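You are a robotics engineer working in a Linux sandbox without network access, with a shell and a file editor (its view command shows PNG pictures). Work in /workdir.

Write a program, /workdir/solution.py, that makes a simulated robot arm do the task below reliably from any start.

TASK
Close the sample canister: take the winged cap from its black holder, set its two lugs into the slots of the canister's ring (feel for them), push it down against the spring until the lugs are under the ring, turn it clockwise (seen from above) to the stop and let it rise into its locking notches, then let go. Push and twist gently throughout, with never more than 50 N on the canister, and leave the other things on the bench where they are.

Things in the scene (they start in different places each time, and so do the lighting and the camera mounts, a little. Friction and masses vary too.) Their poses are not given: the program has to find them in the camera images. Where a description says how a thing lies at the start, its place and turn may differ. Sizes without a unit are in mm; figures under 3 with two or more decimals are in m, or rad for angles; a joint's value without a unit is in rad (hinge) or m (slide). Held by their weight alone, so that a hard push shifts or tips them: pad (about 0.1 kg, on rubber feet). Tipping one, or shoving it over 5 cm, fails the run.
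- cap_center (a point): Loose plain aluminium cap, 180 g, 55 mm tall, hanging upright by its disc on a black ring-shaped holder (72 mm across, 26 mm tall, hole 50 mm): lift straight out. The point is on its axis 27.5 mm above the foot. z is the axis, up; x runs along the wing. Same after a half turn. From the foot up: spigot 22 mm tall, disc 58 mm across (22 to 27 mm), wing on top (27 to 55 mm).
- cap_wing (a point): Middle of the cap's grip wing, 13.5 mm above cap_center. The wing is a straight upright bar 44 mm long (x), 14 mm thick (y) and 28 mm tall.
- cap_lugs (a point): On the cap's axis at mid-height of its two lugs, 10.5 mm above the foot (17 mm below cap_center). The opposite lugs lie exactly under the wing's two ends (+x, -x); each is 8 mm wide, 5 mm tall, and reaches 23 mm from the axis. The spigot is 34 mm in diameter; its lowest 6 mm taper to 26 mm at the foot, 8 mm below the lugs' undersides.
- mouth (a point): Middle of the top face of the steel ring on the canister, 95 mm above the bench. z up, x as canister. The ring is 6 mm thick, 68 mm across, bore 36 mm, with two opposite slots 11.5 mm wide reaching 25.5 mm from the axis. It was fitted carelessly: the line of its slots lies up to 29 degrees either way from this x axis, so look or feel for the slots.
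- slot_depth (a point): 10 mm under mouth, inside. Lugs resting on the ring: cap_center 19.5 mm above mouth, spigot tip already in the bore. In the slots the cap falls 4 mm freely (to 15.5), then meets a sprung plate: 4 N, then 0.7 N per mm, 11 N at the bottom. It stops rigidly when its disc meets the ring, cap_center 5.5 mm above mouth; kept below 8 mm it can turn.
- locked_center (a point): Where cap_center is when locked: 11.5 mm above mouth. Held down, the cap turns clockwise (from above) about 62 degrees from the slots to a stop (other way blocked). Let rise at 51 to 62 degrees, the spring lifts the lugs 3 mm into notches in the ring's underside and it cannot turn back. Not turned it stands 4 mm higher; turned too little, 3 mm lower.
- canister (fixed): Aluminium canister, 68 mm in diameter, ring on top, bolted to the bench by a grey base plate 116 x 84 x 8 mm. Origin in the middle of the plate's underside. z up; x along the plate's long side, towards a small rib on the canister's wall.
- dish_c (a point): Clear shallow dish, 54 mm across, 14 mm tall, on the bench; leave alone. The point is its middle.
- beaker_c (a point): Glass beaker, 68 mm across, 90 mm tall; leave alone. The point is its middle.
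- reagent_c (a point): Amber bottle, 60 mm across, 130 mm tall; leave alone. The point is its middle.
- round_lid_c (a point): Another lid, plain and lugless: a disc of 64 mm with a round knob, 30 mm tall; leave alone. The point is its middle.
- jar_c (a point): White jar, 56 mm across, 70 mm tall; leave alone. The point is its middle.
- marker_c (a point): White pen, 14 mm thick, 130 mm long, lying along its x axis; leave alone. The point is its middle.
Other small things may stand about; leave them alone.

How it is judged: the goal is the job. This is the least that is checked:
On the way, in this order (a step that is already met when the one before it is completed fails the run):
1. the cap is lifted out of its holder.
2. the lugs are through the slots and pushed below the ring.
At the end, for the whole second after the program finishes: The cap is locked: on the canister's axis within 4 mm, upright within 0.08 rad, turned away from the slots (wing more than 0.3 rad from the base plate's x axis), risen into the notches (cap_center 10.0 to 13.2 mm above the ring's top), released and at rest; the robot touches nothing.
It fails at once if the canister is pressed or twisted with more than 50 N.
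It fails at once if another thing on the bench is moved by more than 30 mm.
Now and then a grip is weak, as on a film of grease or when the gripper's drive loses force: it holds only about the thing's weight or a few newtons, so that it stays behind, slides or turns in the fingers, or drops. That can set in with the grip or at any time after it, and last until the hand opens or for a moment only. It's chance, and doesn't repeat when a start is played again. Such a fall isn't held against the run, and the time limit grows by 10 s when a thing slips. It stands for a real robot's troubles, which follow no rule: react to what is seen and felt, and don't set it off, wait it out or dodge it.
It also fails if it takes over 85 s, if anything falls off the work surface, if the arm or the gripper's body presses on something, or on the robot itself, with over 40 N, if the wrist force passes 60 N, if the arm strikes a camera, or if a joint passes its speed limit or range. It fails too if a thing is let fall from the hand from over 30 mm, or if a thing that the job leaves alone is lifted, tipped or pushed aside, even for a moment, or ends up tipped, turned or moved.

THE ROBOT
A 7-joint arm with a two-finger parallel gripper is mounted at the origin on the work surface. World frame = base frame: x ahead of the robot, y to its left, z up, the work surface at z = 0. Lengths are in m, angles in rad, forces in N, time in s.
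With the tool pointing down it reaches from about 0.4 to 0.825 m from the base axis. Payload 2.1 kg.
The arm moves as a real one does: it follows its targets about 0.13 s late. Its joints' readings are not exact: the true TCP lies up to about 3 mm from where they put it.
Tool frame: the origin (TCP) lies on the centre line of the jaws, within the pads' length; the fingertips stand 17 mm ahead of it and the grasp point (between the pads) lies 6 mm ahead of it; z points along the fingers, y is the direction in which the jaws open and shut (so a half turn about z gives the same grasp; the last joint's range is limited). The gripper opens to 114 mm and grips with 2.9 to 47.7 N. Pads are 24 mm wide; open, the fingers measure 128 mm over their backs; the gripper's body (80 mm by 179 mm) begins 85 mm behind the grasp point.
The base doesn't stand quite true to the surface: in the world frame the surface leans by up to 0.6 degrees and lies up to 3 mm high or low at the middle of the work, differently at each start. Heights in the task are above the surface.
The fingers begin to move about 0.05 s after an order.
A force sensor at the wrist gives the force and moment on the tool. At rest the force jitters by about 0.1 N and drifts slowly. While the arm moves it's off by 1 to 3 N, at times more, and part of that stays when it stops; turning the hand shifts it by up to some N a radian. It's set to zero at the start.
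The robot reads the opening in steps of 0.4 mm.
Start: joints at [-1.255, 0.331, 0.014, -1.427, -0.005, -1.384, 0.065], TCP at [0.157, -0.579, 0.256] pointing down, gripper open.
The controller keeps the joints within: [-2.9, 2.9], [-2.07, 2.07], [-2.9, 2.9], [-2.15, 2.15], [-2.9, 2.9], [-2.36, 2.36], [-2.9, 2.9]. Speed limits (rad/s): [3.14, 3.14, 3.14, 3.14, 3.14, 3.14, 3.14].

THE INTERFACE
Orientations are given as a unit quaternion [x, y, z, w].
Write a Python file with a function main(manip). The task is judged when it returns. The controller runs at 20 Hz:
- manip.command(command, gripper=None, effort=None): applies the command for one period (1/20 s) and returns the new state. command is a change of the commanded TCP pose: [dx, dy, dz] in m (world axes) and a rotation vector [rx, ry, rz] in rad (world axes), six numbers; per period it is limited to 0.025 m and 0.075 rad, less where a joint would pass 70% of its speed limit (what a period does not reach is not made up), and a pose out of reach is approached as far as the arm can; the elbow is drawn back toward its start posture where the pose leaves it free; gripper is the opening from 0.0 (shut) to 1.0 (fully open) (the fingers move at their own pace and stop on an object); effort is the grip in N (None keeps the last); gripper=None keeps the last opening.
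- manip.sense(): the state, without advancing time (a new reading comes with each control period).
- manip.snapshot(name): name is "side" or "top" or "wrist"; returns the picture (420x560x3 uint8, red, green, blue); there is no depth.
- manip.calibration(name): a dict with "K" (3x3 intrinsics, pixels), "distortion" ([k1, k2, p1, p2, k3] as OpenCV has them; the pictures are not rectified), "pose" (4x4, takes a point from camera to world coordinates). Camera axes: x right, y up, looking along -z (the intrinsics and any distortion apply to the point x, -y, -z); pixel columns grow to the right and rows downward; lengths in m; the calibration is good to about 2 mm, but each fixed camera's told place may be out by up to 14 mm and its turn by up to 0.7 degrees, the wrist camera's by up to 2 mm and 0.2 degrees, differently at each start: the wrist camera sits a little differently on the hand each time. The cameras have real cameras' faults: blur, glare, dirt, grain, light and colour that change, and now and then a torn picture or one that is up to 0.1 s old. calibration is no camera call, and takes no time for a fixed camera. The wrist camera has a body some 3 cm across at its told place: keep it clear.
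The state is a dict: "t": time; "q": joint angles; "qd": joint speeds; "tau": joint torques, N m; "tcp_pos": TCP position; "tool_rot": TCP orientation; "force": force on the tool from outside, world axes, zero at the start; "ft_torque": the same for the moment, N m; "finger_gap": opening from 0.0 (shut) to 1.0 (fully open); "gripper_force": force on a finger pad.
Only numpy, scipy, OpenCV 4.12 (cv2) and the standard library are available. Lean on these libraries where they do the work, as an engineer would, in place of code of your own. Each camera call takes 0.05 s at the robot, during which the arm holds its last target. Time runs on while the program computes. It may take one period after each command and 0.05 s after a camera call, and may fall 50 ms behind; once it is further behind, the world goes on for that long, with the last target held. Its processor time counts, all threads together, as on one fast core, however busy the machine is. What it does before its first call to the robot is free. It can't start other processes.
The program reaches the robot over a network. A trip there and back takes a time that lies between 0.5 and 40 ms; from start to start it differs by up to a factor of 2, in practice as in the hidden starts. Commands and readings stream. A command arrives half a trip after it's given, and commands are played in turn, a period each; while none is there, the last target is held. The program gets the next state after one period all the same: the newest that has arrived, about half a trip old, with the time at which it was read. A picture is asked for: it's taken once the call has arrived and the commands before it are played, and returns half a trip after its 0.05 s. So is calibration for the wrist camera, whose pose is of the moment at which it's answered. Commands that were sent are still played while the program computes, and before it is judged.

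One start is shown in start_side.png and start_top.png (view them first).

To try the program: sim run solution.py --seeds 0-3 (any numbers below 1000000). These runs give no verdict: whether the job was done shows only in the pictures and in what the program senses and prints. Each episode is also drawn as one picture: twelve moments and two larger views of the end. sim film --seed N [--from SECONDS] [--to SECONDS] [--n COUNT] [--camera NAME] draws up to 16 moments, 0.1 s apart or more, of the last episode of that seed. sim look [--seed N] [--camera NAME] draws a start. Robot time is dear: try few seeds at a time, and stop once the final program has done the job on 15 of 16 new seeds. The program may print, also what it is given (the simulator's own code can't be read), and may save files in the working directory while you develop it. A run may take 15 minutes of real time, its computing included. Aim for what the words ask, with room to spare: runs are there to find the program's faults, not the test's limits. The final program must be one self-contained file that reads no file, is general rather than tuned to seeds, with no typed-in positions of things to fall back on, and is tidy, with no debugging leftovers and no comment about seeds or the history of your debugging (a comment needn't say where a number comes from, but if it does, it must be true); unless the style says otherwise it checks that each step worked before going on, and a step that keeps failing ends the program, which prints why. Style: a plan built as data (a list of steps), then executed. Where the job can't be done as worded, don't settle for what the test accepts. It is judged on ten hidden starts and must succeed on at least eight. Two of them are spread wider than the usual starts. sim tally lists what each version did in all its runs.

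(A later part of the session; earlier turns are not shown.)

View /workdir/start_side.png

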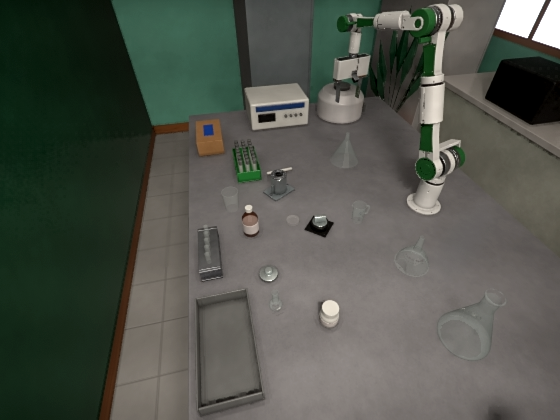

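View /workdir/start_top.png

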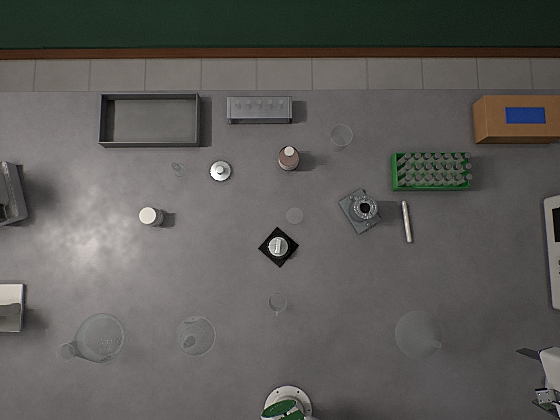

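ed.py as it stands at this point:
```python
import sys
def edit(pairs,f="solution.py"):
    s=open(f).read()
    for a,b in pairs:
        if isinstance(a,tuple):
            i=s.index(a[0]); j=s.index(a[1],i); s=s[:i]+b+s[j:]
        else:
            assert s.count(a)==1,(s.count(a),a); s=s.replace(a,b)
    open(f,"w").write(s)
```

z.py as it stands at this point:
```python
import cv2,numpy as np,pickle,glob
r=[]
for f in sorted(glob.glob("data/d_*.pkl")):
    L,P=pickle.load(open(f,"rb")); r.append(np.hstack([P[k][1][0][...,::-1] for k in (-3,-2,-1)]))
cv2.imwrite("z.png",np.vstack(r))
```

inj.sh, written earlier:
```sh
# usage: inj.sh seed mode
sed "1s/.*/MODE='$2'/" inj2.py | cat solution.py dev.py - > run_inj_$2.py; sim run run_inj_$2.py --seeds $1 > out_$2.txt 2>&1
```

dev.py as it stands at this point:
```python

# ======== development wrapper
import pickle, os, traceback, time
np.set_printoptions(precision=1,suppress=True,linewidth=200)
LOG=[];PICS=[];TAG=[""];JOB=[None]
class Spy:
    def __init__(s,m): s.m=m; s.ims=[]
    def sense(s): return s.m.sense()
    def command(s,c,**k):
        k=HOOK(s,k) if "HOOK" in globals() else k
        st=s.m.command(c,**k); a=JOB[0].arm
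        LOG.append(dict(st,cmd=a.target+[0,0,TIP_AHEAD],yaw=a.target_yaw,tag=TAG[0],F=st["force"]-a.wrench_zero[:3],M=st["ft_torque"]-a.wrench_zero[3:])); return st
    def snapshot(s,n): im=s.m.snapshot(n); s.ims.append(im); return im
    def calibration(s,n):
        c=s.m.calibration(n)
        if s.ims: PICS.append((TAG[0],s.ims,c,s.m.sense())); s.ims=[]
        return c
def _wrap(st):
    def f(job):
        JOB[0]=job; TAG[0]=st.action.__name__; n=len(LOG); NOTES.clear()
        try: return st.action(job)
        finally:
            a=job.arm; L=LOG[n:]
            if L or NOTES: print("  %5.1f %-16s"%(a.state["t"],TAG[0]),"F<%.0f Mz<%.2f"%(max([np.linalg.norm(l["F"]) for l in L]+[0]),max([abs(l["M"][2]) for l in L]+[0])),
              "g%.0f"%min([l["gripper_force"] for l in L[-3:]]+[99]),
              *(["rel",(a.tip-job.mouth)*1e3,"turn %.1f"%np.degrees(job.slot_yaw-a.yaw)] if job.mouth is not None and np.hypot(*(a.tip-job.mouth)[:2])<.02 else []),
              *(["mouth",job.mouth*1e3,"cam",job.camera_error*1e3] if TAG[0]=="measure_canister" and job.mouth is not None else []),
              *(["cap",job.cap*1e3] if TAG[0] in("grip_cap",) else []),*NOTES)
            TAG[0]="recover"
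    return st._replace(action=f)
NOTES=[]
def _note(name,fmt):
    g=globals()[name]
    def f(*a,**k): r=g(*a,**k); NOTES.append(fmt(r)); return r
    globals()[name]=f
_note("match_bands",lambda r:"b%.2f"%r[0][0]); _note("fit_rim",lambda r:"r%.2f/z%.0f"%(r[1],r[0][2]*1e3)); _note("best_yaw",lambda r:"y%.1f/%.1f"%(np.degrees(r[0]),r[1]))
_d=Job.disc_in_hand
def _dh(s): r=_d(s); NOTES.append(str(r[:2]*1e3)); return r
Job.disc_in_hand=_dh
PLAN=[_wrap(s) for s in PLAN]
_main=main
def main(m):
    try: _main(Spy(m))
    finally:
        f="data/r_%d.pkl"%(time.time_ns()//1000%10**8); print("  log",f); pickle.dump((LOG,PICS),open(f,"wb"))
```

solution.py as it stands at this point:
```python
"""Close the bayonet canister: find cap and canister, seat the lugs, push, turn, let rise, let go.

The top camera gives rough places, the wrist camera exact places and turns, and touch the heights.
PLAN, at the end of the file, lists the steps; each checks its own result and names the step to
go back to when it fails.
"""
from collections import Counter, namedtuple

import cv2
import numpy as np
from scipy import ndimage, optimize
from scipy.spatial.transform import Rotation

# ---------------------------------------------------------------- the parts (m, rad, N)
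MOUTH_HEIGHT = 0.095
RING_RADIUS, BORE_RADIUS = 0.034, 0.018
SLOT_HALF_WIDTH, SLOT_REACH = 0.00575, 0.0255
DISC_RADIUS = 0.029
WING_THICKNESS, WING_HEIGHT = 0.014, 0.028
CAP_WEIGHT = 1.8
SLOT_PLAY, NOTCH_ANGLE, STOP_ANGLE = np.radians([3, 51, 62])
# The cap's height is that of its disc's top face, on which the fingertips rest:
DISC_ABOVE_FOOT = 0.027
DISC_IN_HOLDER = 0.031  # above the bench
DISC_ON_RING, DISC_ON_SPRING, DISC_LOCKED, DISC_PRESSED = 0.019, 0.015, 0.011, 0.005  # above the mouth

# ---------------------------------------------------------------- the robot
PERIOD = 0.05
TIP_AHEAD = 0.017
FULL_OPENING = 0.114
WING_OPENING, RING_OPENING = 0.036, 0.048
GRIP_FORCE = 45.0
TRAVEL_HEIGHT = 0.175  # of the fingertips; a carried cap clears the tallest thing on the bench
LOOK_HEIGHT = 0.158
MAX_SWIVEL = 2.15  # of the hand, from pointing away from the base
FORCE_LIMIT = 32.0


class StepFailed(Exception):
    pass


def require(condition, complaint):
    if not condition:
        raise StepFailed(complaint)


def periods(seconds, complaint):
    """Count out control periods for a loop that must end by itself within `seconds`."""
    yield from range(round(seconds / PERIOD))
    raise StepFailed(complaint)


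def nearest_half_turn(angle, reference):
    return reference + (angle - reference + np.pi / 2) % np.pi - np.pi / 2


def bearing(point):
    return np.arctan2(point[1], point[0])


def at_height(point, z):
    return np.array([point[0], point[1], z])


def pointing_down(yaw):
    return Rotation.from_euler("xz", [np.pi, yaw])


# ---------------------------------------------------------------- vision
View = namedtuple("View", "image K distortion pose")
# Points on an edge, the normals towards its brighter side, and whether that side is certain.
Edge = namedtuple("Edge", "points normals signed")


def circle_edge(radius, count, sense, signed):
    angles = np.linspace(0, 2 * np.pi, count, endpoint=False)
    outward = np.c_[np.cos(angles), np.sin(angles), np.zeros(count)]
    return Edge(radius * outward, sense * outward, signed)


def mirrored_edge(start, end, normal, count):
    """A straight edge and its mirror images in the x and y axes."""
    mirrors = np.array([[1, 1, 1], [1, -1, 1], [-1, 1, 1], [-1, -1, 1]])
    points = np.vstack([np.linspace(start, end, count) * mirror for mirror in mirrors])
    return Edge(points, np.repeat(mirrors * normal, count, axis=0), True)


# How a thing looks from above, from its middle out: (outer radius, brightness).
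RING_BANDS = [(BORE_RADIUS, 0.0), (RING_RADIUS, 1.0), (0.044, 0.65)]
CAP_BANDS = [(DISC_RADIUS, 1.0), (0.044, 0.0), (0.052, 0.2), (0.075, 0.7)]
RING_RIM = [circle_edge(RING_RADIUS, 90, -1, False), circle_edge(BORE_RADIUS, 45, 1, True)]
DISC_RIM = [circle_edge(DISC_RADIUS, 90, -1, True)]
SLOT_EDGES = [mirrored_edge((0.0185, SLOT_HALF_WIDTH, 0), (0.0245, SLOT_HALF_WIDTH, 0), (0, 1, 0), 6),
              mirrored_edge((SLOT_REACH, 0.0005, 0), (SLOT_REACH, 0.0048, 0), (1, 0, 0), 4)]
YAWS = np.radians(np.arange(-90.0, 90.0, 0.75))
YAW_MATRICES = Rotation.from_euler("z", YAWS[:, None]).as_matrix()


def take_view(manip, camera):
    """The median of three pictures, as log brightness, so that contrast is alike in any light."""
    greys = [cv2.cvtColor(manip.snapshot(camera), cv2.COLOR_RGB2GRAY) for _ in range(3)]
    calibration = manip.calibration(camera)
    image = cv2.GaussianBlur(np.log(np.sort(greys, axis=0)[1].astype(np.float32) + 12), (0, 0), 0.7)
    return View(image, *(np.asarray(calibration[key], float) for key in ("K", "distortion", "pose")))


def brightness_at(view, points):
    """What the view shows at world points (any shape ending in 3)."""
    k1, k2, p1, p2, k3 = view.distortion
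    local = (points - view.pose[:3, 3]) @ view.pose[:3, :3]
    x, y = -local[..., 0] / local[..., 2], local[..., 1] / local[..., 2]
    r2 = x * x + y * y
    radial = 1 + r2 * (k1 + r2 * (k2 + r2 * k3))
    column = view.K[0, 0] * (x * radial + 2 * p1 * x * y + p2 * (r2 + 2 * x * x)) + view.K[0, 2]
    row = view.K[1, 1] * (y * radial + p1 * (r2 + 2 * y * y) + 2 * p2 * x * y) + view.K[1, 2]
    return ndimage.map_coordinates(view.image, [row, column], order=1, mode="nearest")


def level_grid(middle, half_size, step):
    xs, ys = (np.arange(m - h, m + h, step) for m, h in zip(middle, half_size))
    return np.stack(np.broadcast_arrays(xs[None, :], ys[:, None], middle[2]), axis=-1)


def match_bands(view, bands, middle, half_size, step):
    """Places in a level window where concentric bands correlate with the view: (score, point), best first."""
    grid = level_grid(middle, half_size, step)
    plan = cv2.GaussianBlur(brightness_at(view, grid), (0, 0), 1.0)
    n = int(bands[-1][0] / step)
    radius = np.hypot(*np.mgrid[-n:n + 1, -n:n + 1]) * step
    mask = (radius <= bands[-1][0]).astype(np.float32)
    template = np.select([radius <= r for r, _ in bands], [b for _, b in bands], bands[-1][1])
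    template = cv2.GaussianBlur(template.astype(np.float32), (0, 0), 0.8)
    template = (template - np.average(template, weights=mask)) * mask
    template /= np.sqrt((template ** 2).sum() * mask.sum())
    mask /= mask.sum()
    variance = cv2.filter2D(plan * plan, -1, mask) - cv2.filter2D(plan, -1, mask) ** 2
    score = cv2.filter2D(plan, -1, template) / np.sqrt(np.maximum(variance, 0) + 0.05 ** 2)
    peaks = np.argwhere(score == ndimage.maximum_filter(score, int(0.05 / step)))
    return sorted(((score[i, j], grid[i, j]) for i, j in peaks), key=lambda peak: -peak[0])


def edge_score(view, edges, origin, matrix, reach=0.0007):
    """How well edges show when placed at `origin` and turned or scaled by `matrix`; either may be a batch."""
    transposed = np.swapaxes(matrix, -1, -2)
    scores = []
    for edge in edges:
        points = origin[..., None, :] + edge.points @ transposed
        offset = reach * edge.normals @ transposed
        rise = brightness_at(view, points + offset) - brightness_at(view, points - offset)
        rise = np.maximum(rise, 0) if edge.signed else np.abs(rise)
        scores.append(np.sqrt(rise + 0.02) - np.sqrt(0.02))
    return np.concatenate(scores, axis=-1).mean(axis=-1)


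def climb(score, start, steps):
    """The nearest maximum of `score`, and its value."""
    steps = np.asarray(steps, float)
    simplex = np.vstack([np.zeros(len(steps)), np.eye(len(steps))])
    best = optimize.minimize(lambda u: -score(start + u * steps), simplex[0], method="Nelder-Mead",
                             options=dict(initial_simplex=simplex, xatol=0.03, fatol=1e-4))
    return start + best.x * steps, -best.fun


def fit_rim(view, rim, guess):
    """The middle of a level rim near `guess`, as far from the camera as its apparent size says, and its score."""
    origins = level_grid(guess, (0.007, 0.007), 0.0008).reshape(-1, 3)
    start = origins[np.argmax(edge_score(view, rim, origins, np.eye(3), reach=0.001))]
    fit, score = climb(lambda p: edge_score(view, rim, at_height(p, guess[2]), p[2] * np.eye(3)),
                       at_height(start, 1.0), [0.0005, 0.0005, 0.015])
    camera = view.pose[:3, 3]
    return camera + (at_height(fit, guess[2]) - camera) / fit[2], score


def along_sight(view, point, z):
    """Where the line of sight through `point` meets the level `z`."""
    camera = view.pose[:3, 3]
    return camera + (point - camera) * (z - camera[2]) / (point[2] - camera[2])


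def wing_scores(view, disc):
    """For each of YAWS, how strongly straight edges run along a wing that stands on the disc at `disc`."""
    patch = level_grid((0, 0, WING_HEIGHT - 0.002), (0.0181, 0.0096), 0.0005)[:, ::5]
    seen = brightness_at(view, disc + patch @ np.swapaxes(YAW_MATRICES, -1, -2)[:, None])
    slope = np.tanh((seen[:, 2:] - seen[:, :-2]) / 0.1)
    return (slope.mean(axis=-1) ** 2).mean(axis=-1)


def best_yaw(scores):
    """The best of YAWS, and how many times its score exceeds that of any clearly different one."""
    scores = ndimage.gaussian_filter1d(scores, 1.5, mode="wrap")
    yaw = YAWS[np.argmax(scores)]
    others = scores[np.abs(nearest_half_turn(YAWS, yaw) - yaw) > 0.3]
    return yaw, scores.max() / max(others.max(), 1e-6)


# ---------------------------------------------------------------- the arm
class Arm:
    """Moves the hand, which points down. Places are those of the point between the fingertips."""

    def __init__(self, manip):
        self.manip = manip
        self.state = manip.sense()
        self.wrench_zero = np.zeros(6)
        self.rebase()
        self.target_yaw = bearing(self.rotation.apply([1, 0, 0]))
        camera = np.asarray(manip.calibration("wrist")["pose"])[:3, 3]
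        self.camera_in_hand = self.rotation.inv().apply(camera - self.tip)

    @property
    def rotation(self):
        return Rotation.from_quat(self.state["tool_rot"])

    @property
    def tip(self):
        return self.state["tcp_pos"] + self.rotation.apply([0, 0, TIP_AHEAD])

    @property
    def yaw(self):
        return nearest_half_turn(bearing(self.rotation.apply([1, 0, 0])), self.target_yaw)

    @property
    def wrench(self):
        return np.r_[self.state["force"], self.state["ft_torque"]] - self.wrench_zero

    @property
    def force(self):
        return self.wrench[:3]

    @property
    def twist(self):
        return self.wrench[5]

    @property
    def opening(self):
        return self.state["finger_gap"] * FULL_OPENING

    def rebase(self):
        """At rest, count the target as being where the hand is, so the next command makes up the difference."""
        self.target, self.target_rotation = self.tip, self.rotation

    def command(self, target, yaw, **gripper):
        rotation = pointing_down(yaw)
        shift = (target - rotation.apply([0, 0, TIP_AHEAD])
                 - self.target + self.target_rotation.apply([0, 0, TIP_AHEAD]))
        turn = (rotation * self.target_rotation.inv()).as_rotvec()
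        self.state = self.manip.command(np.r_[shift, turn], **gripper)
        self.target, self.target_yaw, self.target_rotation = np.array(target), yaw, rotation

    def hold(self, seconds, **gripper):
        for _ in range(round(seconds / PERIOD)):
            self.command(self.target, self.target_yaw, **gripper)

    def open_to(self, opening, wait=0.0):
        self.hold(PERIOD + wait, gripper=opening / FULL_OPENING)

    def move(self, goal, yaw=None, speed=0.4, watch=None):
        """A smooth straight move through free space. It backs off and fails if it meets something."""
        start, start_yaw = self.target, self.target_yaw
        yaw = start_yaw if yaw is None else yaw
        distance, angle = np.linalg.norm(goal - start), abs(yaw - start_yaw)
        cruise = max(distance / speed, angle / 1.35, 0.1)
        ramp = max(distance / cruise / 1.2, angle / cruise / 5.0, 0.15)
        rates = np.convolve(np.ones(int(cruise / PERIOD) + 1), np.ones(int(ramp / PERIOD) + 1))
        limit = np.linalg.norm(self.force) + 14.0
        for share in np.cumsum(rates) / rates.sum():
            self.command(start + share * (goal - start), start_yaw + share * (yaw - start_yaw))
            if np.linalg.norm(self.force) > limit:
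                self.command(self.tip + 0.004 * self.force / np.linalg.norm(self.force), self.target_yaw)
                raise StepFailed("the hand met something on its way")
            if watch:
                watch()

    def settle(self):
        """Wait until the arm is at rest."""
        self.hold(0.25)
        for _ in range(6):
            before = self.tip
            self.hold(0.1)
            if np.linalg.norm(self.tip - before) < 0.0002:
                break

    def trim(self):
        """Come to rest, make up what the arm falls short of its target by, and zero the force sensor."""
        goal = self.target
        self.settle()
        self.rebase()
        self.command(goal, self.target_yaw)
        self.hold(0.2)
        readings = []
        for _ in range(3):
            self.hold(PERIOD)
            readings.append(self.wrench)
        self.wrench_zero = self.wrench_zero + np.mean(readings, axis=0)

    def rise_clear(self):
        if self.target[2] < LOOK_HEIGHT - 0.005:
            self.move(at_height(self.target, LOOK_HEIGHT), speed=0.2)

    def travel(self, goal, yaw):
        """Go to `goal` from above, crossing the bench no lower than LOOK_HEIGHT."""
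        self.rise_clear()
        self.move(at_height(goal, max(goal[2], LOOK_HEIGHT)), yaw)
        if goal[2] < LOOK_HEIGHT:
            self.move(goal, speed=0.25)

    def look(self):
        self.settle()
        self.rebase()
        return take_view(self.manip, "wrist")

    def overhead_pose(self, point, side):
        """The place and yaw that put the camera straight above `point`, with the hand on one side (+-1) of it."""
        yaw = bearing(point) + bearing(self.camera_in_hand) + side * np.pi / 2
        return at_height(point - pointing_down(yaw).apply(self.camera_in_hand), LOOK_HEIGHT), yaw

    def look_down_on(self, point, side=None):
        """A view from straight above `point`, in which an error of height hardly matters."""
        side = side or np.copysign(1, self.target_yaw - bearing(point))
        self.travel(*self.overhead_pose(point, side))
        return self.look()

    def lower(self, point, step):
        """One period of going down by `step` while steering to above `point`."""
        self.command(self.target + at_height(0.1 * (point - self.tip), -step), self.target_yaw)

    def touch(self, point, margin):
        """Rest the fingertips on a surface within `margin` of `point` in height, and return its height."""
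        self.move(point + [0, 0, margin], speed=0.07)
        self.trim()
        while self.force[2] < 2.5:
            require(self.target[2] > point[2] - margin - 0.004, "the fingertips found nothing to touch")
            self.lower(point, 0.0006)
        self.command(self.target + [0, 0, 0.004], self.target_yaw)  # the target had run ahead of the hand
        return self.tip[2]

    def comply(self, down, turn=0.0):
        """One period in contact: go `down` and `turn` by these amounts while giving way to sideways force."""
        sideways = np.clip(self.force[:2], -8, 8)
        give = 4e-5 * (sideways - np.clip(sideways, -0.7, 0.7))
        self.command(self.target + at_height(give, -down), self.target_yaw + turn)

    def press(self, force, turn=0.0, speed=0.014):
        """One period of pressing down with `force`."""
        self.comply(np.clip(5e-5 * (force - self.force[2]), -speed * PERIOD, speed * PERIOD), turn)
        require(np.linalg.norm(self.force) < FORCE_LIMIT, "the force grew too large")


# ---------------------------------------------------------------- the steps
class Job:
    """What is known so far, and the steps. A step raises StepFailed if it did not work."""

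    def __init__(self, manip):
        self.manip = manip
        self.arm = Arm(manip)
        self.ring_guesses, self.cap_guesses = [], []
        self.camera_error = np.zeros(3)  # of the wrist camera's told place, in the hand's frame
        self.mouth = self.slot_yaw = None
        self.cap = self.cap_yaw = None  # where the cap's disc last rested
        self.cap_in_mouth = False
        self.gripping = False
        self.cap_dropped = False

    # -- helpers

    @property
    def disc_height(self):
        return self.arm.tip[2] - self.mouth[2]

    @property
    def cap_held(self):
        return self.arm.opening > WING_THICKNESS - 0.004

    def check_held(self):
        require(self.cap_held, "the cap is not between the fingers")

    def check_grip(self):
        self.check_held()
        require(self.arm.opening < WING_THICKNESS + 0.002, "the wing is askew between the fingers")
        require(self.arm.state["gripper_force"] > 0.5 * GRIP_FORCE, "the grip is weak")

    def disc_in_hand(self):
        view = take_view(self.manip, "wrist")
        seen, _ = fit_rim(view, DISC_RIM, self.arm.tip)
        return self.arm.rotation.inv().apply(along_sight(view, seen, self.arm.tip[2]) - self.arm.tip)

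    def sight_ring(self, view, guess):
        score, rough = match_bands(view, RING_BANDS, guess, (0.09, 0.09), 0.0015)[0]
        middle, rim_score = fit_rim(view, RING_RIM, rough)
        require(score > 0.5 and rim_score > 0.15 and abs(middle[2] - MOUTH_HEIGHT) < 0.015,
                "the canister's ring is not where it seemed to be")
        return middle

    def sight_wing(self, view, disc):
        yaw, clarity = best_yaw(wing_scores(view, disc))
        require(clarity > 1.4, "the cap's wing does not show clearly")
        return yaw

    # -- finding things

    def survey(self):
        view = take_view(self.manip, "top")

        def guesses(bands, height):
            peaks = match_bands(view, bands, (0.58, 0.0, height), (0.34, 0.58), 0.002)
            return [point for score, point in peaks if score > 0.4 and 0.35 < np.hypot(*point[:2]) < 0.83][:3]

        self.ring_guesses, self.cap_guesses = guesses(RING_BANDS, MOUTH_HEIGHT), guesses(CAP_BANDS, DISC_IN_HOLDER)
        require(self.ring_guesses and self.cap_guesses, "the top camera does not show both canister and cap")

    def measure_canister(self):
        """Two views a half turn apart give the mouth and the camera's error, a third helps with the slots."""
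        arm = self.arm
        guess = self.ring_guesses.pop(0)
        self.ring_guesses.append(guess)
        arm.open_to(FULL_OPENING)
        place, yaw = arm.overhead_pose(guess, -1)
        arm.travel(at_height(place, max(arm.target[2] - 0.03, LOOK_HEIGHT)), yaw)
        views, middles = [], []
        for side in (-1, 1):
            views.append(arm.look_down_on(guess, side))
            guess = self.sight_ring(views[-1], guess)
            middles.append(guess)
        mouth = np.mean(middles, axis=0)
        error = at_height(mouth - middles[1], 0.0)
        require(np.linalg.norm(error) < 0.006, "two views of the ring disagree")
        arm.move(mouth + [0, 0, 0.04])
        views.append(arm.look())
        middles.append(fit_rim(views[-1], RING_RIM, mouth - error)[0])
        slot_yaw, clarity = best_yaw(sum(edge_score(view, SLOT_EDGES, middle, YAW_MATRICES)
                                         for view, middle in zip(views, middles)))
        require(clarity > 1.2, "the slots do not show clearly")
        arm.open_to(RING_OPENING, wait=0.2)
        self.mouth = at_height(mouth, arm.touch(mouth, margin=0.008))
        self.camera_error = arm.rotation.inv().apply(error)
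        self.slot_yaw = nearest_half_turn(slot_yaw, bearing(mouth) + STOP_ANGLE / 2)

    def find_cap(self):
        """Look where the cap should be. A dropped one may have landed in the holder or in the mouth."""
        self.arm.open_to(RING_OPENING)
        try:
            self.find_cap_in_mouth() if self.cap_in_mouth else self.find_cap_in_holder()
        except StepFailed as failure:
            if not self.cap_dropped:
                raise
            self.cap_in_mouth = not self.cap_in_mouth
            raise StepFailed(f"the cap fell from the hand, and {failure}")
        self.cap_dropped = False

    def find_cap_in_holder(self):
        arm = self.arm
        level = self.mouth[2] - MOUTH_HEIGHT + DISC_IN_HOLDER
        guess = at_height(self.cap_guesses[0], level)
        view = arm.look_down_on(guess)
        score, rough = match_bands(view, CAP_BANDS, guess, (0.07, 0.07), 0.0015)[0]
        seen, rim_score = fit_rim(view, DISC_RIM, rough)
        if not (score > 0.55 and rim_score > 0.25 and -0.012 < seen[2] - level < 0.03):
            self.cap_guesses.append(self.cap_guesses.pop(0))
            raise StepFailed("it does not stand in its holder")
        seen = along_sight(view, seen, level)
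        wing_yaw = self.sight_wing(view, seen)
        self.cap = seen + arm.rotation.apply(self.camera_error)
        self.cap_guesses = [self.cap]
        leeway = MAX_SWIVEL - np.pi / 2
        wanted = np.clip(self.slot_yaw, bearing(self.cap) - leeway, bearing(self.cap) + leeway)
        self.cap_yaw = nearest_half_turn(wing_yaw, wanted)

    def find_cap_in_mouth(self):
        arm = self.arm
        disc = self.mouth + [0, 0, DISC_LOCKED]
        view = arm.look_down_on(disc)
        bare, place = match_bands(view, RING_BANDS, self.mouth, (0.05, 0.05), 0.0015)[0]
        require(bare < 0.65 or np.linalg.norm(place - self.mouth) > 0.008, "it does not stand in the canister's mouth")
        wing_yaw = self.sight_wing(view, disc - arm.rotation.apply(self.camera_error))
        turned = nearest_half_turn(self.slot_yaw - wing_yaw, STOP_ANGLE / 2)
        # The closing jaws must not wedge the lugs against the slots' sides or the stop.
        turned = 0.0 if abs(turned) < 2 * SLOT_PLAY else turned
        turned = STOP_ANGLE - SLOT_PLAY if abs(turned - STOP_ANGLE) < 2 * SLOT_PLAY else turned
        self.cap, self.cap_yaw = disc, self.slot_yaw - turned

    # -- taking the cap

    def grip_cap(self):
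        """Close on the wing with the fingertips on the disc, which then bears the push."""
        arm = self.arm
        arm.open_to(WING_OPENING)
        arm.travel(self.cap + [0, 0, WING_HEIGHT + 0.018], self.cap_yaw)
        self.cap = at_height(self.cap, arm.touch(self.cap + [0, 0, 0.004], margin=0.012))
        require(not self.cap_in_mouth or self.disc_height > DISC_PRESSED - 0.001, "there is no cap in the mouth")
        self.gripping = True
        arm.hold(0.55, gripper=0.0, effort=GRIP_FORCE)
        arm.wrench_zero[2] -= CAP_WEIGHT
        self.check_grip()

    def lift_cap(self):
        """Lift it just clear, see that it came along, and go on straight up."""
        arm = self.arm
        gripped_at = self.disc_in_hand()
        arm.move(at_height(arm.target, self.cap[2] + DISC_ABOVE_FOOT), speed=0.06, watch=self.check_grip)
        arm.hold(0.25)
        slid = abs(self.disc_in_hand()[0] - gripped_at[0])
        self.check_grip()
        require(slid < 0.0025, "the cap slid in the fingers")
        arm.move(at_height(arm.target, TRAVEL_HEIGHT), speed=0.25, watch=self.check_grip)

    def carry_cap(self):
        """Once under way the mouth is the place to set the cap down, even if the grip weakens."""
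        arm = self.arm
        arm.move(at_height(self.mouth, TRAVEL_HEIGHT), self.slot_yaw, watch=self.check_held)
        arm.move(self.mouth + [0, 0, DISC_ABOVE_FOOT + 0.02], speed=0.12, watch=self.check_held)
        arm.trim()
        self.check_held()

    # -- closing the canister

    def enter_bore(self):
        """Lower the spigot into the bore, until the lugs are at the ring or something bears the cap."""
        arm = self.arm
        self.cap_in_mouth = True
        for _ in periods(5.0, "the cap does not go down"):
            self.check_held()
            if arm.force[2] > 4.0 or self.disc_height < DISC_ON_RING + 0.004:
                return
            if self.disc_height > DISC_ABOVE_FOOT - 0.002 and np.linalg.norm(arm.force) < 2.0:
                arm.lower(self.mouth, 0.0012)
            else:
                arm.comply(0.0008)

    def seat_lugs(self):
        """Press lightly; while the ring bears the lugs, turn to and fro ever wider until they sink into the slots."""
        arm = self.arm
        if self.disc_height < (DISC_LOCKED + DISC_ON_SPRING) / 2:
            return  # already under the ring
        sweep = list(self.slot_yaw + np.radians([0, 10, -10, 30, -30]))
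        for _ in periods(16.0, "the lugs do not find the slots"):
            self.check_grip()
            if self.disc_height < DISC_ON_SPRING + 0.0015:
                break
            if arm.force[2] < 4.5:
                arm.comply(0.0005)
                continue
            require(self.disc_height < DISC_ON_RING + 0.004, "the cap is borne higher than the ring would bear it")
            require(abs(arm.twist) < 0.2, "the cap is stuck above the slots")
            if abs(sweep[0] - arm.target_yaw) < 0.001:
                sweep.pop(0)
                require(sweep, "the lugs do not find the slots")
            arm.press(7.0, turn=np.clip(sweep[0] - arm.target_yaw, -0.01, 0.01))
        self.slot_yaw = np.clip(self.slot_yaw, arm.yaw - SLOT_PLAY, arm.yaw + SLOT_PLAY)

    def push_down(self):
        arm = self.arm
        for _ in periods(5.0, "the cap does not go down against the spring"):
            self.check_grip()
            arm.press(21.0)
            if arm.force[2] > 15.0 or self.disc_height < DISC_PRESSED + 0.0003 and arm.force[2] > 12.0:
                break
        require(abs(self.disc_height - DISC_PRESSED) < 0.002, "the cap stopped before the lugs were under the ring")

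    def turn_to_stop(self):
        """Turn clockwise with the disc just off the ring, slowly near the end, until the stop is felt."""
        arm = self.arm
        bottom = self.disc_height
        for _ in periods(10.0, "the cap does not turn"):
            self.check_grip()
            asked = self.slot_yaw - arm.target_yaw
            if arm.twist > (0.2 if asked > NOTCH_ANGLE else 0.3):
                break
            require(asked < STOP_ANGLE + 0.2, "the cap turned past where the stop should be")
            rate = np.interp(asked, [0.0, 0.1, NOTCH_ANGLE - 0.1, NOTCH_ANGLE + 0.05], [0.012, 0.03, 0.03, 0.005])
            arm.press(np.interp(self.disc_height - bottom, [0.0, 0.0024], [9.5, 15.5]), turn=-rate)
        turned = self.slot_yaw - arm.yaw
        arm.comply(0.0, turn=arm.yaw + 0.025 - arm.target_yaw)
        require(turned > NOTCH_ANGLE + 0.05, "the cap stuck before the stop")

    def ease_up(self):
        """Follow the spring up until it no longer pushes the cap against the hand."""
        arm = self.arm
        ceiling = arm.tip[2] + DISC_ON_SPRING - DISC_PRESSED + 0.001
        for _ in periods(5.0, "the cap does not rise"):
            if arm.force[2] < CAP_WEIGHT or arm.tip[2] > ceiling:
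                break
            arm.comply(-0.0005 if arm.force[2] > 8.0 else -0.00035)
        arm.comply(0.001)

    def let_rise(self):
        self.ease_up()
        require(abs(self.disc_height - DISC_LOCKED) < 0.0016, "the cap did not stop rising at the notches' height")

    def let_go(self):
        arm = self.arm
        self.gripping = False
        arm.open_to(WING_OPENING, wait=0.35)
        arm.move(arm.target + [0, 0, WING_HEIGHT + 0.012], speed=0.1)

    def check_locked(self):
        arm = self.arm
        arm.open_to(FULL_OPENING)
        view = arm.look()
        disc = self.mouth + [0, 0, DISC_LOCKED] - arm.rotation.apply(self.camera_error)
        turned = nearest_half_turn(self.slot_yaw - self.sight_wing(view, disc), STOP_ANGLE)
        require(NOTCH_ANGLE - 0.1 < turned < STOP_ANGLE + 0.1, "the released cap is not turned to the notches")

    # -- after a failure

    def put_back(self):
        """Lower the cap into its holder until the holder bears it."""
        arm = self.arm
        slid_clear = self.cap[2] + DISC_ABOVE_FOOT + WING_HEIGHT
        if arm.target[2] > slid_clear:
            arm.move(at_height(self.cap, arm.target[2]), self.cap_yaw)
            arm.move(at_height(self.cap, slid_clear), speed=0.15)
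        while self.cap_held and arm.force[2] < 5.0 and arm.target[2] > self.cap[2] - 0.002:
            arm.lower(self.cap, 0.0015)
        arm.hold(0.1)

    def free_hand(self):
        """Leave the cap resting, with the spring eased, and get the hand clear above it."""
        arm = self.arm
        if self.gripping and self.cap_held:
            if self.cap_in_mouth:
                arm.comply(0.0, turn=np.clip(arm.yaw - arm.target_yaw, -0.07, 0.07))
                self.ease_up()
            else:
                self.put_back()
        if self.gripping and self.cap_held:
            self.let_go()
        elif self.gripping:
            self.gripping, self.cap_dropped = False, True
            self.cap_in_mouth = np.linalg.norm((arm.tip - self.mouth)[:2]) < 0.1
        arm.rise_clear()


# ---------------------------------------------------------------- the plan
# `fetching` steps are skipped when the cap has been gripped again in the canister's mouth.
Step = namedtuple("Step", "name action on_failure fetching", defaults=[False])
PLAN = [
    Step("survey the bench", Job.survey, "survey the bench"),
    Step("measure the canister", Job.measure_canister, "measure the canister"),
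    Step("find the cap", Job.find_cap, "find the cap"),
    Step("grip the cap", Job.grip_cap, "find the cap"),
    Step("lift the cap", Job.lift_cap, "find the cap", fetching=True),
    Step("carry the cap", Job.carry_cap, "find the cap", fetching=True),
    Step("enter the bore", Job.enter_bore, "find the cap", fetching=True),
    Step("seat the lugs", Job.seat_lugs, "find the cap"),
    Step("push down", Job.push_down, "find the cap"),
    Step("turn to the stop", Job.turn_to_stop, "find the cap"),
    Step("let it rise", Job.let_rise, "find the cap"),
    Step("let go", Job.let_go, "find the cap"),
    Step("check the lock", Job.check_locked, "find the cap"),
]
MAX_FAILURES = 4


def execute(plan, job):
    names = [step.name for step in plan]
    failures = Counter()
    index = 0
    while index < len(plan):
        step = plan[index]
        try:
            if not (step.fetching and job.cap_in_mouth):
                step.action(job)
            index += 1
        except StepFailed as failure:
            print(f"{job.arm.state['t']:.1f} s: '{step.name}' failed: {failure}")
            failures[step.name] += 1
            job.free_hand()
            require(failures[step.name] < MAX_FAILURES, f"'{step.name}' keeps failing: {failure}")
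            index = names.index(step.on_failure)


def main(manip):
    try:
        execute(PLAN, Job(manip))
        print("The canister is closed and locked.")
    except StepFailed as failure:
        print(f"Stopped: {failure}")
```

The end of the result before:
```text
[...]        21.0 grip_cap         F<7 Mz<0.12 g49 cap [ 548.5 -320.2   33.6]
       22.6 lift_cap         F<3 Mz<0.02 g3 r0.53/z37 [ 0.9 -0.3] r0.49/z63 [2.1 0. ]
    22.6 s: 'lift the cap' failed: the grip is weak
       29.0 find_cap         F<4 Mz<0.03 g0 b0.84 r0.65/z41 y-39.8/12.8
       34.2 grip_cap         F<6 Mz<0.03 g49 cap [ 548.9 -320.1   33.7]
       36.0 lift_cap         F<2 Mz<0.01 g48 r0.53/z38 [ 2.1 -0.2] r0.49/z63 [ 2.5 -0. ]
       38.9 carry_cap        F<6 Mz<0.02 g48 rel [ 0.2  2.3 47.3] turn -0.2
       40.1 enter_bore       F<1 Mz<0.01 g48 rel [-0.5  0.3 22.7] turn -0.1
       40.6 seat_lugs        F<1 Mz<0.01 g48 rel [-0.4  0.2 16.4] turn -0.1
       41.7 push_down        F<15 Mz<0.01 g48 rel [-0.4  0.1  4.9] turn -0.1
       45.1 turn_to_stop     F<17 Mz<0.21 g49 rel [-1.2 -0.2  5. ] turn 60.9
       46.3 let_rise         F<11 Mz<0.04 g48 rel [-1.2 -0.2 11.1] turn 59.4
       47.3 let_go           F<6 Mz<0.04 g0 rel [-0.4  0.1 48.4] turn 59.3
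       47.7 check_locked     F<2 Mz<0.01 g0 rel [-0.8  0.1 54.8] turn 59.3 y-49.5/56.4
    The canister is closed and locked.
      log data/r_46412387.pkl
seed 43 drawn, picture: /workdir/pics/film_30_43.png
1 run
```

```bash
cd /workdir; cat > p4.py <<'E'
from ed import edit
edit([("""        self.slot_yaw = np.clip(self.slot_yaw, arm.yaw - SLOT_PLAY, arm.yaw + SLOT_PLAY)
""","""        if abs(arm.yaw - self.slot_yaw) > SLOT_PLAY:
            self.slot_yaw = arm.yaw
""")])
E
python3 p4.py; sh inj.sh 44 weakpush; sh inj.sh 45 droprise;  sh inj.sh 46 dropmouth; sh inj.sh 47 dropmid; cat out_weakpush.txt out_droprise.txt out_dropmouth.txt out_dropmid.txt
```

```text
seed 44: ran (46.68 s, 0.17 s of it while the program computed)
  peaks (forces smoothed over 0.04 s; joint_speed as a share of its limit): {'wrist_N': 13.69, 'joint_speed': 0.48}
  printed:
    MODE weakpush
        0.0 survey           F<0 Mz<0.00 g99 b0.79 b0.82
       12.2 measure_canister F<7 Mz<0.04 g0 rel [-0.4 -0.5  0. ] turn -81.6 mouth [413.2 277.3  89.5] cam [-0.1  1.4  0. ] b0.88 r0.43/z91 b0.88 r0.46/z92 r0.32/z94 y57.0/3.1
       15.2 find_cap         F<6 Mz<0.02 g0 b0.76 r0.59/z37 y27.0/5.4
       20.6 grip_cap         F<6 Mz<0.03 g47 cap [ 554.2 -154.    30.2]
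       22.4 lift_cap         F<3 Mz<0.02 g47 r0.51/z35 [ 1.2 -2.2] r0.50/z59 [ 1.3 -1.4]
       25.6 carry_cap        F<4 Mz<0.03 g47 rel [-1.7  3.  47.3] turn -0.4
       26.7 enter_bore       F<2 Mz<0.01 g47 rel [-0.5 -0.2 22.6] turn -0.2
       27.3 seat_lugs        F<1 Mz<0.01 g47 rel [-0.9 -0.6 16.2] turn -0.2
       28.0 push_down        F<10 Mz<0.02 g6 rel [-0.7 -0.5  7.3] turn -0.2
    28.0 s: 'push down' failed: the grip is weak
       32.8 find_cap         F<4 Mz<0.02 g0 b0.38 y57.0/17.6
       37.8 grip_cap         F<4 Mz<0.01 g47 rel [-1.4 -0.8 14.8] turn -0.1 cap [413.2 277.3 102.9]
       38.9 push_down        F<14 Mz<0.05 g47 rel [-0.3 -0.1  5.1] turn 0.1
       42.8 turn_to_stop     F<15 Mz<0.22 g47 rel [ 0.1 -0.3  5.4] turn 63.2
       43.9 let_rise         F<9 Mz<0.06 g46 rel [-0.  -0.3 11.1] turn 61.6
       44.8 let_go           F<5 Mz<0.03 g0 rel [-1.4 -0.7 45.8] turn 61.6
       45.1 check_locked     F<3 Mz<0.02 g0 rel [-2.  -1.1 52.5] turn 61.6 y-5.2/5.3
    The canister is closed and locked.
      log data/r_39817805.pkl
seed 44 drawn, picture: /workdir/pics/film_31_44.png
1 run
seed 45: ran (23.17 s, 0.09 s of it while the program computed)
  peaks (forces smoothed over 0.04 s; joint_speed as a share of its limit): {'wrist_N': 4.78, 'joint_speed': 0.47}
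  printed:
    MODE droprise
        0.0 survey           F<0 Mz<0.00 g99 b0.89 b0.85
       12.2 measure_canister F<6 Mz<0.04 g0 rel [-0.5 -0.2  0. ] turn -90.6 mouth [503.1  78.4  96.2] cam [0.8 0.4 0. ] b0.80 r0.31/z96 b0.88 r0.32/z97 r0.25/z96 y23.2/2.1
       14.7 find_cap         F<5 Mz<0.02 g0 b0.58 r0.25/z36
    14.7 s: 'find the cap' failed: it does not stand in its holder
       16.9 find_cap         F<4 Mz<0.03 g0 b0.48 r0.38/z37
    16.9 s: 'find the cap' failed: it does not stand in its holder
       18.9 find_cap         F<4 Mz<0.02 g0 b0.47 r0.35/z29
    18.9 s: 'find the cap' failed: it does not stand in its holder
       21.7 find_cap         F<4 Mz<0.02 g0 b0.57 r0.24/z36
    21.7 s: 'find the cap' failed: it does not stand in its holder
    Stopped: 'find the cap' keeps failing: it does not stand in its holder
      log data/r_81390111.pkl
seed 45 drawn, picture: /workdir/pics/film_32_45.png
1 run
seed 46: ran (40.67 s, 0.15 s of it while the program computed)
  peaks (forces smoothed over 0.04 s; joint_speed as a share of its limit): {'wrist_N': 13.69, 'joint_speed': 0.62}
  printed:
    MODE dropmouth
        0.0 survey           F<0 Mz<0.00 g99 b0.80 b0.84
       12.2 measure_canister F<5 Mz<0.03 g0 rel [-0.6 -0.3  0. ] turn -140.3 mouth [568.2 194.5  91.9] cam [-2.1  0.7  0. ] b0.72 r0.27/z95 b0.80 r0.30/z95 r0.26/z95 y-16.5/1.6
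       15.1 find_cap         F<5 Mz<0.01 g0 b0.79 r0.65/z38 y62.2/7.1
       20.2 grip_cap         F<6 Mz<0.01 g48 cap [ 669.6 -197.8   30.9]
       22.1 lift_cap         F<3 Mz<0.01 g47 r0.50/z35 [ 1.5 -1.1] r0.50/z63 [ 1.6 -0.5]
       25.1 carry_cap        F<4 Mz<0.01 g1 rel [ 0.2 -0.2 47.8] turn 0.0
    25.1 s: 'carry the cap' failed: the cap is not between the fingers
       27.1 find_cap         F<4 Mz<0.01 g0 b0.33 y-18.0/9.8
       31.5 grip_cap         F<4 Mz<0.03 g47 rel [-1.6 -0.4 14.8] turn 0.0 cap [568.2 194.5 106.4]
       32.8 push_down        F<14 Mz<0.02 g47 rel [-1.6 -0.4  4.9] turn -0.0
       36.6 turn_to_stop     F<16 Mz<0.28 g47 rel [0.1 1.4 5.6] turn 63.8
       37.8 let_rise         F<11 Mz<0.10 g47 rel [-0.1  1.3 11. ] turn 62.5
       38.8 let_go           F<6 Mz<0.04 g0 rel [-2.  -0.4 46.7] turn 62.3
       39.1 check_locked     F<2 Mz<0.01 g0 rel [-2.3 -0.4 52.8] turn 62.3 y-78.8/8.5
    The canister is closed and locked.
      log data/r_60591628.pkl
seed 46 drawn, picture: /workdir/pics/film_33_46.png
1 run
seed 47: ran (34.48 s, 0.09 s of it while the program computed)
  peaks (forces smoothed over 0.04 s; joint_speed as a share of its limit): {'wrist_N': 4.92, 'joint_speed': 0.59}
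  printed:
    MODE dropmid
        0.0 survey           F<0 Mz<0.00 g99 b0.76 b0.85
       12.7 measure_canister F<5 Mz<0.04 g0 rel [-0.4 -0.2  0. ] turn -135.0 mouth [635.9 256.4  91.1] cam [-1.5  0.3  0. ] b0.88 r0.43/z91 b0.89 r0.46/z92 r0.26/z90 y-8.2/2.6
       15.5 find_cap         F<4 Mz<0.03 g0 b0.83 r0.63/z34 y45.8/23.2
       21.0 grip_cap         F<5 Mz<0.04 g45 cap [ 558.5 -106.2   28.8]
       22.8 lift_cap         F<3 Mz<0.02 g45 r0.49/z31 [2.  0.2] r0.53/z56 [2.6 0.1]
       23.6 carry_cap        F<5 Mz<0.01 g0
    23.6 s: 'carry the cap' failed: the cap is not between the fingers
       25.9 find_cap         F<5 Mz<0.03 g0 b0.21 r0.42/z83
    25.9 s: 'find the cap' failed: the cap fell from the hand, and it does not stand in its holder
       28.3 find_cap         F<5 Mz<0.03 g0 b0.89
    28.3 s: 'find the cap' failed: the cap fell from the hand, and it does not stand in the canister's mouth
       30.7 find_cap         F<4 Mz<0.03 g0 b0.21 r0.42/z83
    30.7 s: 'find the cap' failed: the cap fell from the hand, and it does not stand in its holder
       33.0 find_cap         F<4 Mz<0.03 g0 b0.88
    33.0 s: 'find the cap' failed: the cap fell from the hand, and it does not stand in the canister's mouth
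    Stopped: 'find the cap' keeps failing: the cap fell from the hand, and it does not stand in the canister's mouth
      log data/r_19314748.pkl
seed 47 drawn, picture: /workdir/pics/film_34_47.png
1 run
```

```bash
cd /workdir; cat > z.py <<'E'
import cv2,numpy as np,pickle
L,P=pickle.load(open("data/r_81390111.pkl","rb")); 
r=[P[k][1][0][...,::-1] for k in (0,1,4,5,6,7)]
cv2.imwrite("z.png",np.vstack([np.hstack(r[i:i+3]) for i in range(0,6,3)]))
E
python3 z.py
```

View /workdir/z.png

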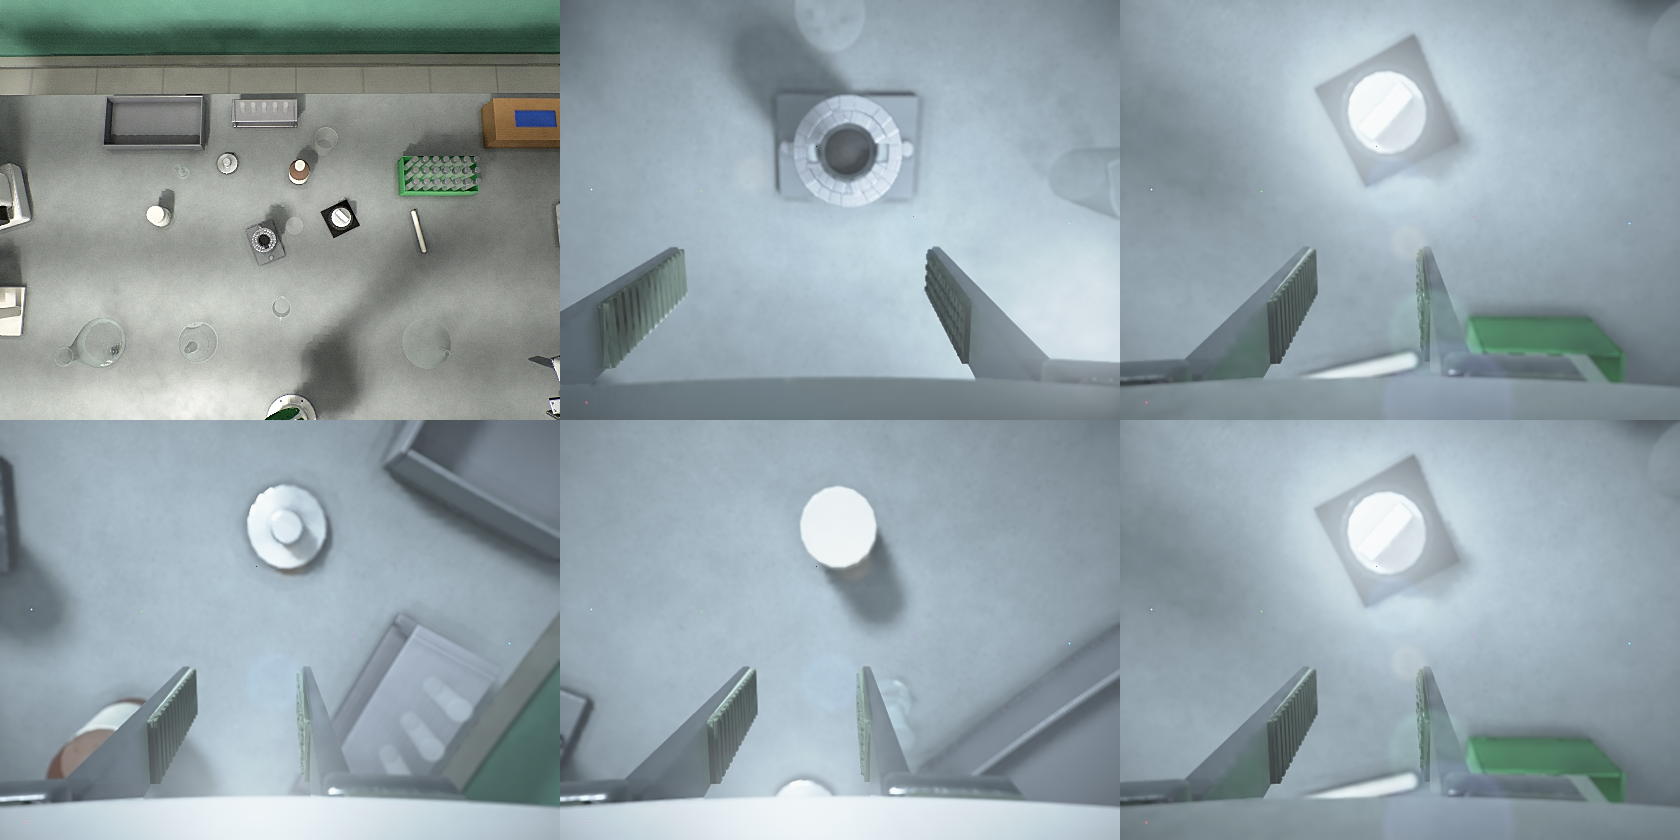

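```bash
cd /workdir; cat > p5.py <<'E'
from ed import edit
edit([
("0.05 ** 2","0.03 ** 2"),
("FORCE_LIMIT = 32.0\n","""FORCE_LIMIT = 32.0
# Each new try at a step views the thing from another place (hand's frame), to get away from glare.
VIEW_SHIFTS = [(0.0, 0.0, 0.0), (0.06, 0.0, 0.0), (0.02, 0.055, 0.0), (0.02, -0.055, 0.0), (0.04, 0.03, 0.0)]
"""),
(('    def overhead_pose','    def lower('),'''    def overhead_pose(self, point, side, attempt):
        """The place and yaw that put the camera above `point`, with the hand to one side (+-1) of it."""
        yaw = bearing(point) + bearing(self.camera_in_hand) + side * np.pi / 2
        offset = np.subtract(VIEW_SHIFTS[attempt % len(VIEW_SHIFTS)], self.camera_in_hand)
        return at_height(point + pointing_down(yaw).apply(offset), LOOK_HEIGHT), yaw

    def look_down_on(self, point, attempt, side=None):
        """A view from above `point`, in which an error of height hardly matters."""
        side = side or np.copysign(1, self.target_yaw - bearing(point))
        self.open_to(FULL_OPENING)
        self.travel(*self.overhead_pose(point, side, attempt))
        return self.look()

'''),
("""        self.cap_dropped = False

    # -- helpers""","""        self.cap_dropped = False
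        self.turned = None  # how far the cap in the mouth was last seen turned from the slots
        self.attempt = 0  # how often the current step has failed

    # -- helpers"""),
(("    def disc_in_hand","    def sight_ring"),'''    def disc_in_hand(self):
        """How far towards the camera the held disc appears (sliding down moves it that way); nan if unclear."""
        arm = self.arm
        view = take_view(self.manip, "wrist")
        seen, score = fit_rim(view, DISC_RIM, arm.tip)
        return arm.rotation.inv().apply(along_sight(view, seen, arm.tip[2]) - arm.tip)[0] if score > 0.3 else np.nan

'''),
("slid = abs(self.disc_in_hand()[0] - gripped_at[0])","slid = abs(self.disc_in_hand() - gripped_at) > 0.003"),
("slid < 0.0025","not slid"),
("score > 0.5 and rim_score > 0.15","score > 0.5 and rim_score > 0.12"),
("clarity > 1.4","clarity > 2.0"),
(("            peaks = match_bands(view, bands, (0.58","        self.ring_guesses, self.cap_guesses = guesses"),'''            peaks = [(score, point) for score, point in match_bands(view, bands, (0.58, 0, height), (0.34, 0.58), 0.002)
                     if score > 0.4 and 0.35 < np.hypot(*point[:2]) < 0.83]
            return [point for score, point in peaks[:3] if score > peaks[0][0] - 0.12]

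'''),
("""        guess = self.ring_guesses.pop(0)
        self.ring_guesses.append(guess)
        arm.open_to(FULL_OPENING)
        place, yaw = arm.overhead_pose(guess, -1)
""","""        guess = self.ring_guesses[self.attempt % len(self.ring_guesses)]
        place, yaw = arm.overhead_pose(guess, -1, self.attempt)
"""),
("arm.look_down_on(guess, side)","arm.look_down_on(guess, self.attempt, side)"),
("""        self.arm.open_to(RING_OPENING)
        try:
            self.find_cap_in_mouth() if self.cap_in_mouth else self.find_cap_in_holder()
""","""        find = self.find_cap_in_mouth if self.cap_in_mouth else self.find_cap_in_holder
        try:
            find()
"""),
(("        guess = at_height(self.cap_guesses[0]","        seen = along_sight(view, seen, level)"),'''        guess = at_height(self.cap_guesses[self.attempt % len(self.cap_guesses)], level)
        view = arm.look_down_on(guess, self.attempt)
        score, rough = match_bands(view, CAP_BANDS, guess, (0.07, 0.07), 0.0015)[0]
        seen, rim_score = fit_rim(view, DISC_RIM, rough)
        require(score > 0.52 and rim_score > 0.18 and -0.012 < seen[2] - level < 0.03, "it is not seen in its holder")
'''),
("view = arm.look_down_on(disc)","view = arm.look_down_on(disc, self.attempt)"),
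("it does not stand in the canister's mouth","it is not seen in the canister's mouth"),
(("        turned = nearest_half_turn(self.slot_yaw - wing_yaw","        turned = STOP_ANGLE - SLOT"),'''        self.turned = nearest_half_turn(self.slot_yaw - wing_yaw, STOP_ANGLE / 2)
        # The closing jaws must not wedge the lugs against the slots' sides or the stop.
        turned = 0.0 if abs(self.turned) < 2 * SLOT_PLAY else self.turned
'''),
(("    def check_locked","    # -- after a failure"),'''    def check_locked(self):
        require(NOTCH_ANGLE - SLOT_PLAY < self.turned < STOP_ANGLE + 3 * SLOT_PLAY,
                "the released cap is not turned to the notches")

'''),
("""    Step("check the lock\"""","""    Step("inspect the cap", Job.find_cap_in_mouth, "inspect the cap"),
    Step("check the lock\""""),
("MAX_FAILURES = 4","MAX_FAILURES = 5"),
("""        step = plan[index]
""","""        step = plan[index]
        job.attempt = failures[step.name]
"""),
("""        self.open_to(FULL_OPENING)
        self.travel(*""","""        self.rise_clear()
        self.open_to(FULL_OPENING)
        self.travel(*"""),
])
edit([("str(r[:2]*1e3)",'"x%.1f"%(r*1e3)')],"dev.py")
E
python3 p5.py; cat > t3.py <<'E'
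from solution import *
import pickle,glob
class M:
    def __init__(s,ims,cal): s.i=list(ims); s.c=cal
    def snapshot(s,n): return s.i.pop(0)
    def calibration(s,n): return s.c
for f in sorted(glob.glob("data/[rd]_*.pkl")):
    L,P=pickle.load(open(f,"rb")); out=[]
    for tag,ims,cal,s in P:
        v=take_view(M(ims,cal),"")
        if tag=="survey":
            for B,h in((RING_BANDS,.095),(CAP_BANDS,.031)):
                pk=[a for a,p in match_bands(v,B,(0.58,0,h),(.34,.58),.002) if .35<np.hypot(*p[:2])<.83]; out.append("%.2f/%.2f"%tuple(pk[:2]))
        if tag=="find_cap":
            g=at_height(v.pose[:3,3],.031); sc,r=match_bands(v,CAP_BANDS,g,(.07,.07),.0015)[0]; p,rs=fit_rim(v,DISC_RIM,r)
            y,c=best_yaw(wing_scores(v,along_sight(v,p,.031))); out.append("| b%.2f r%.2f y%.0f c%.1f"%(sc,rs,np.degrees(y),c))
    print(f[5:-4],*out)
E
python3 t3.py
```

```text
d_34631862 0.88/0.61 0.86/0.56 | b0.81 r0.64 y32 c11.1
d_34681865 0.87/0.54 0.84/0.66 | b0.84 r0.65 y-21 c20.5
d_42418657 0.86/0.67 0.81/0.48 | b0.82 r0.61 y27 c11.4
d_60222240 0.87/0.53 0.81/0.60 | b0.81 r0.65 y26 c6.0 | b0.80 r0.66 y25 c6.2
d_90997105 0.86/0.51 0.84/0.60 | b0.82 r0.66 y-59 c15.8
r_15487446 0.87/0.48 0.82/0.52 | b0.81 r0.56 y-21 c12.4
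r_19314748 0.76/0.48 0.85/0.46 | b0.83 r0.63 y46 c23.8 | b0.20 r0.42 y-56 c1.1 | b0.34 r0.04 y-5 c1.3 | b0.20 r0.42 y-38 c1.2 | b0.30 r0.05 y7 c1.3
r_34312000 0.90/0.48 0.81/0.42 | b0.80 r0.62 y-52 c12.4 | b0.20 r0.14 y-19 c4.5
r_39817805 0.79/0.51 0.82/0.48 | b0.76 r0.59 y27 c5.7 | b0.30 r0.03 y82 c1.2
r_46080117 0.80/0.60 0.83/0.55 | b0.85 r0.70 y-18 c14.1
r_46412387 0.80/0.51 0.86/0.56 | b0.85 r0.65 y-39 c12.6 | b0.85 r0.65 y-40 c12.6
r_47703191 0.85/0.50 0.86/0.69 | b0.73 r0.64 y-3 c6.8
r_53766522 0.79/0.51 0.73/0.60 | b0.84 r0.64 y8 c8.7
r_54108157 0.81/0.53 0.79/0.57 | b0.79 r0.61 y19 c11.2
r_54180477 0.85/0.45 0.81/0.59 | b0.79 r0.61 y-26 c37.2
r_57024954 0.83/0.49 0.76/0.58 | b0.80 r0.60 y14 c9.0 | b0.21 r0.11 y5 c3.1 | b0.26 r0.16 y-31 c7.1
r_60591628 0.81/0.50 0.85/0.51 | b0.79 r0.65 y62 c7.2 | b0.29 r0.17 y-17 c2.7
r_63340608 0.81/0.52 0.82/0.58 | b0.67 r0.56 y-34 c4.4 | b0.27 r0.02 y-85 c3.9
r_70850365 0.88/0.50 0.81/0.58 | b0.69 r0.63 y-4 c4.9
r_81390111 0.89/0.51 0.85/0.59 | b0.62 r0.25 y46 c5.3 | b0.51 r0.38 y-57 c1.2 | b0.48 r0.35 y41 c1.1 | b0.61 r0.24 y46 c5.1
r_83589566 0.81/0.52 0.82/0.58 | b0.72 r0.57 y-32 c6.7
r_86852593 0.87/0.49 0.80/0.58 | b0.79 r0.51 y40 c7.4
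r_87487020 0.77/0.51 0.84/0.43 | b0.73 r0.63 y-42 c7.0
r_87564204 0.81/0.50 0.87/0.68 | b0.81 r0.62 y2 c4.6
```

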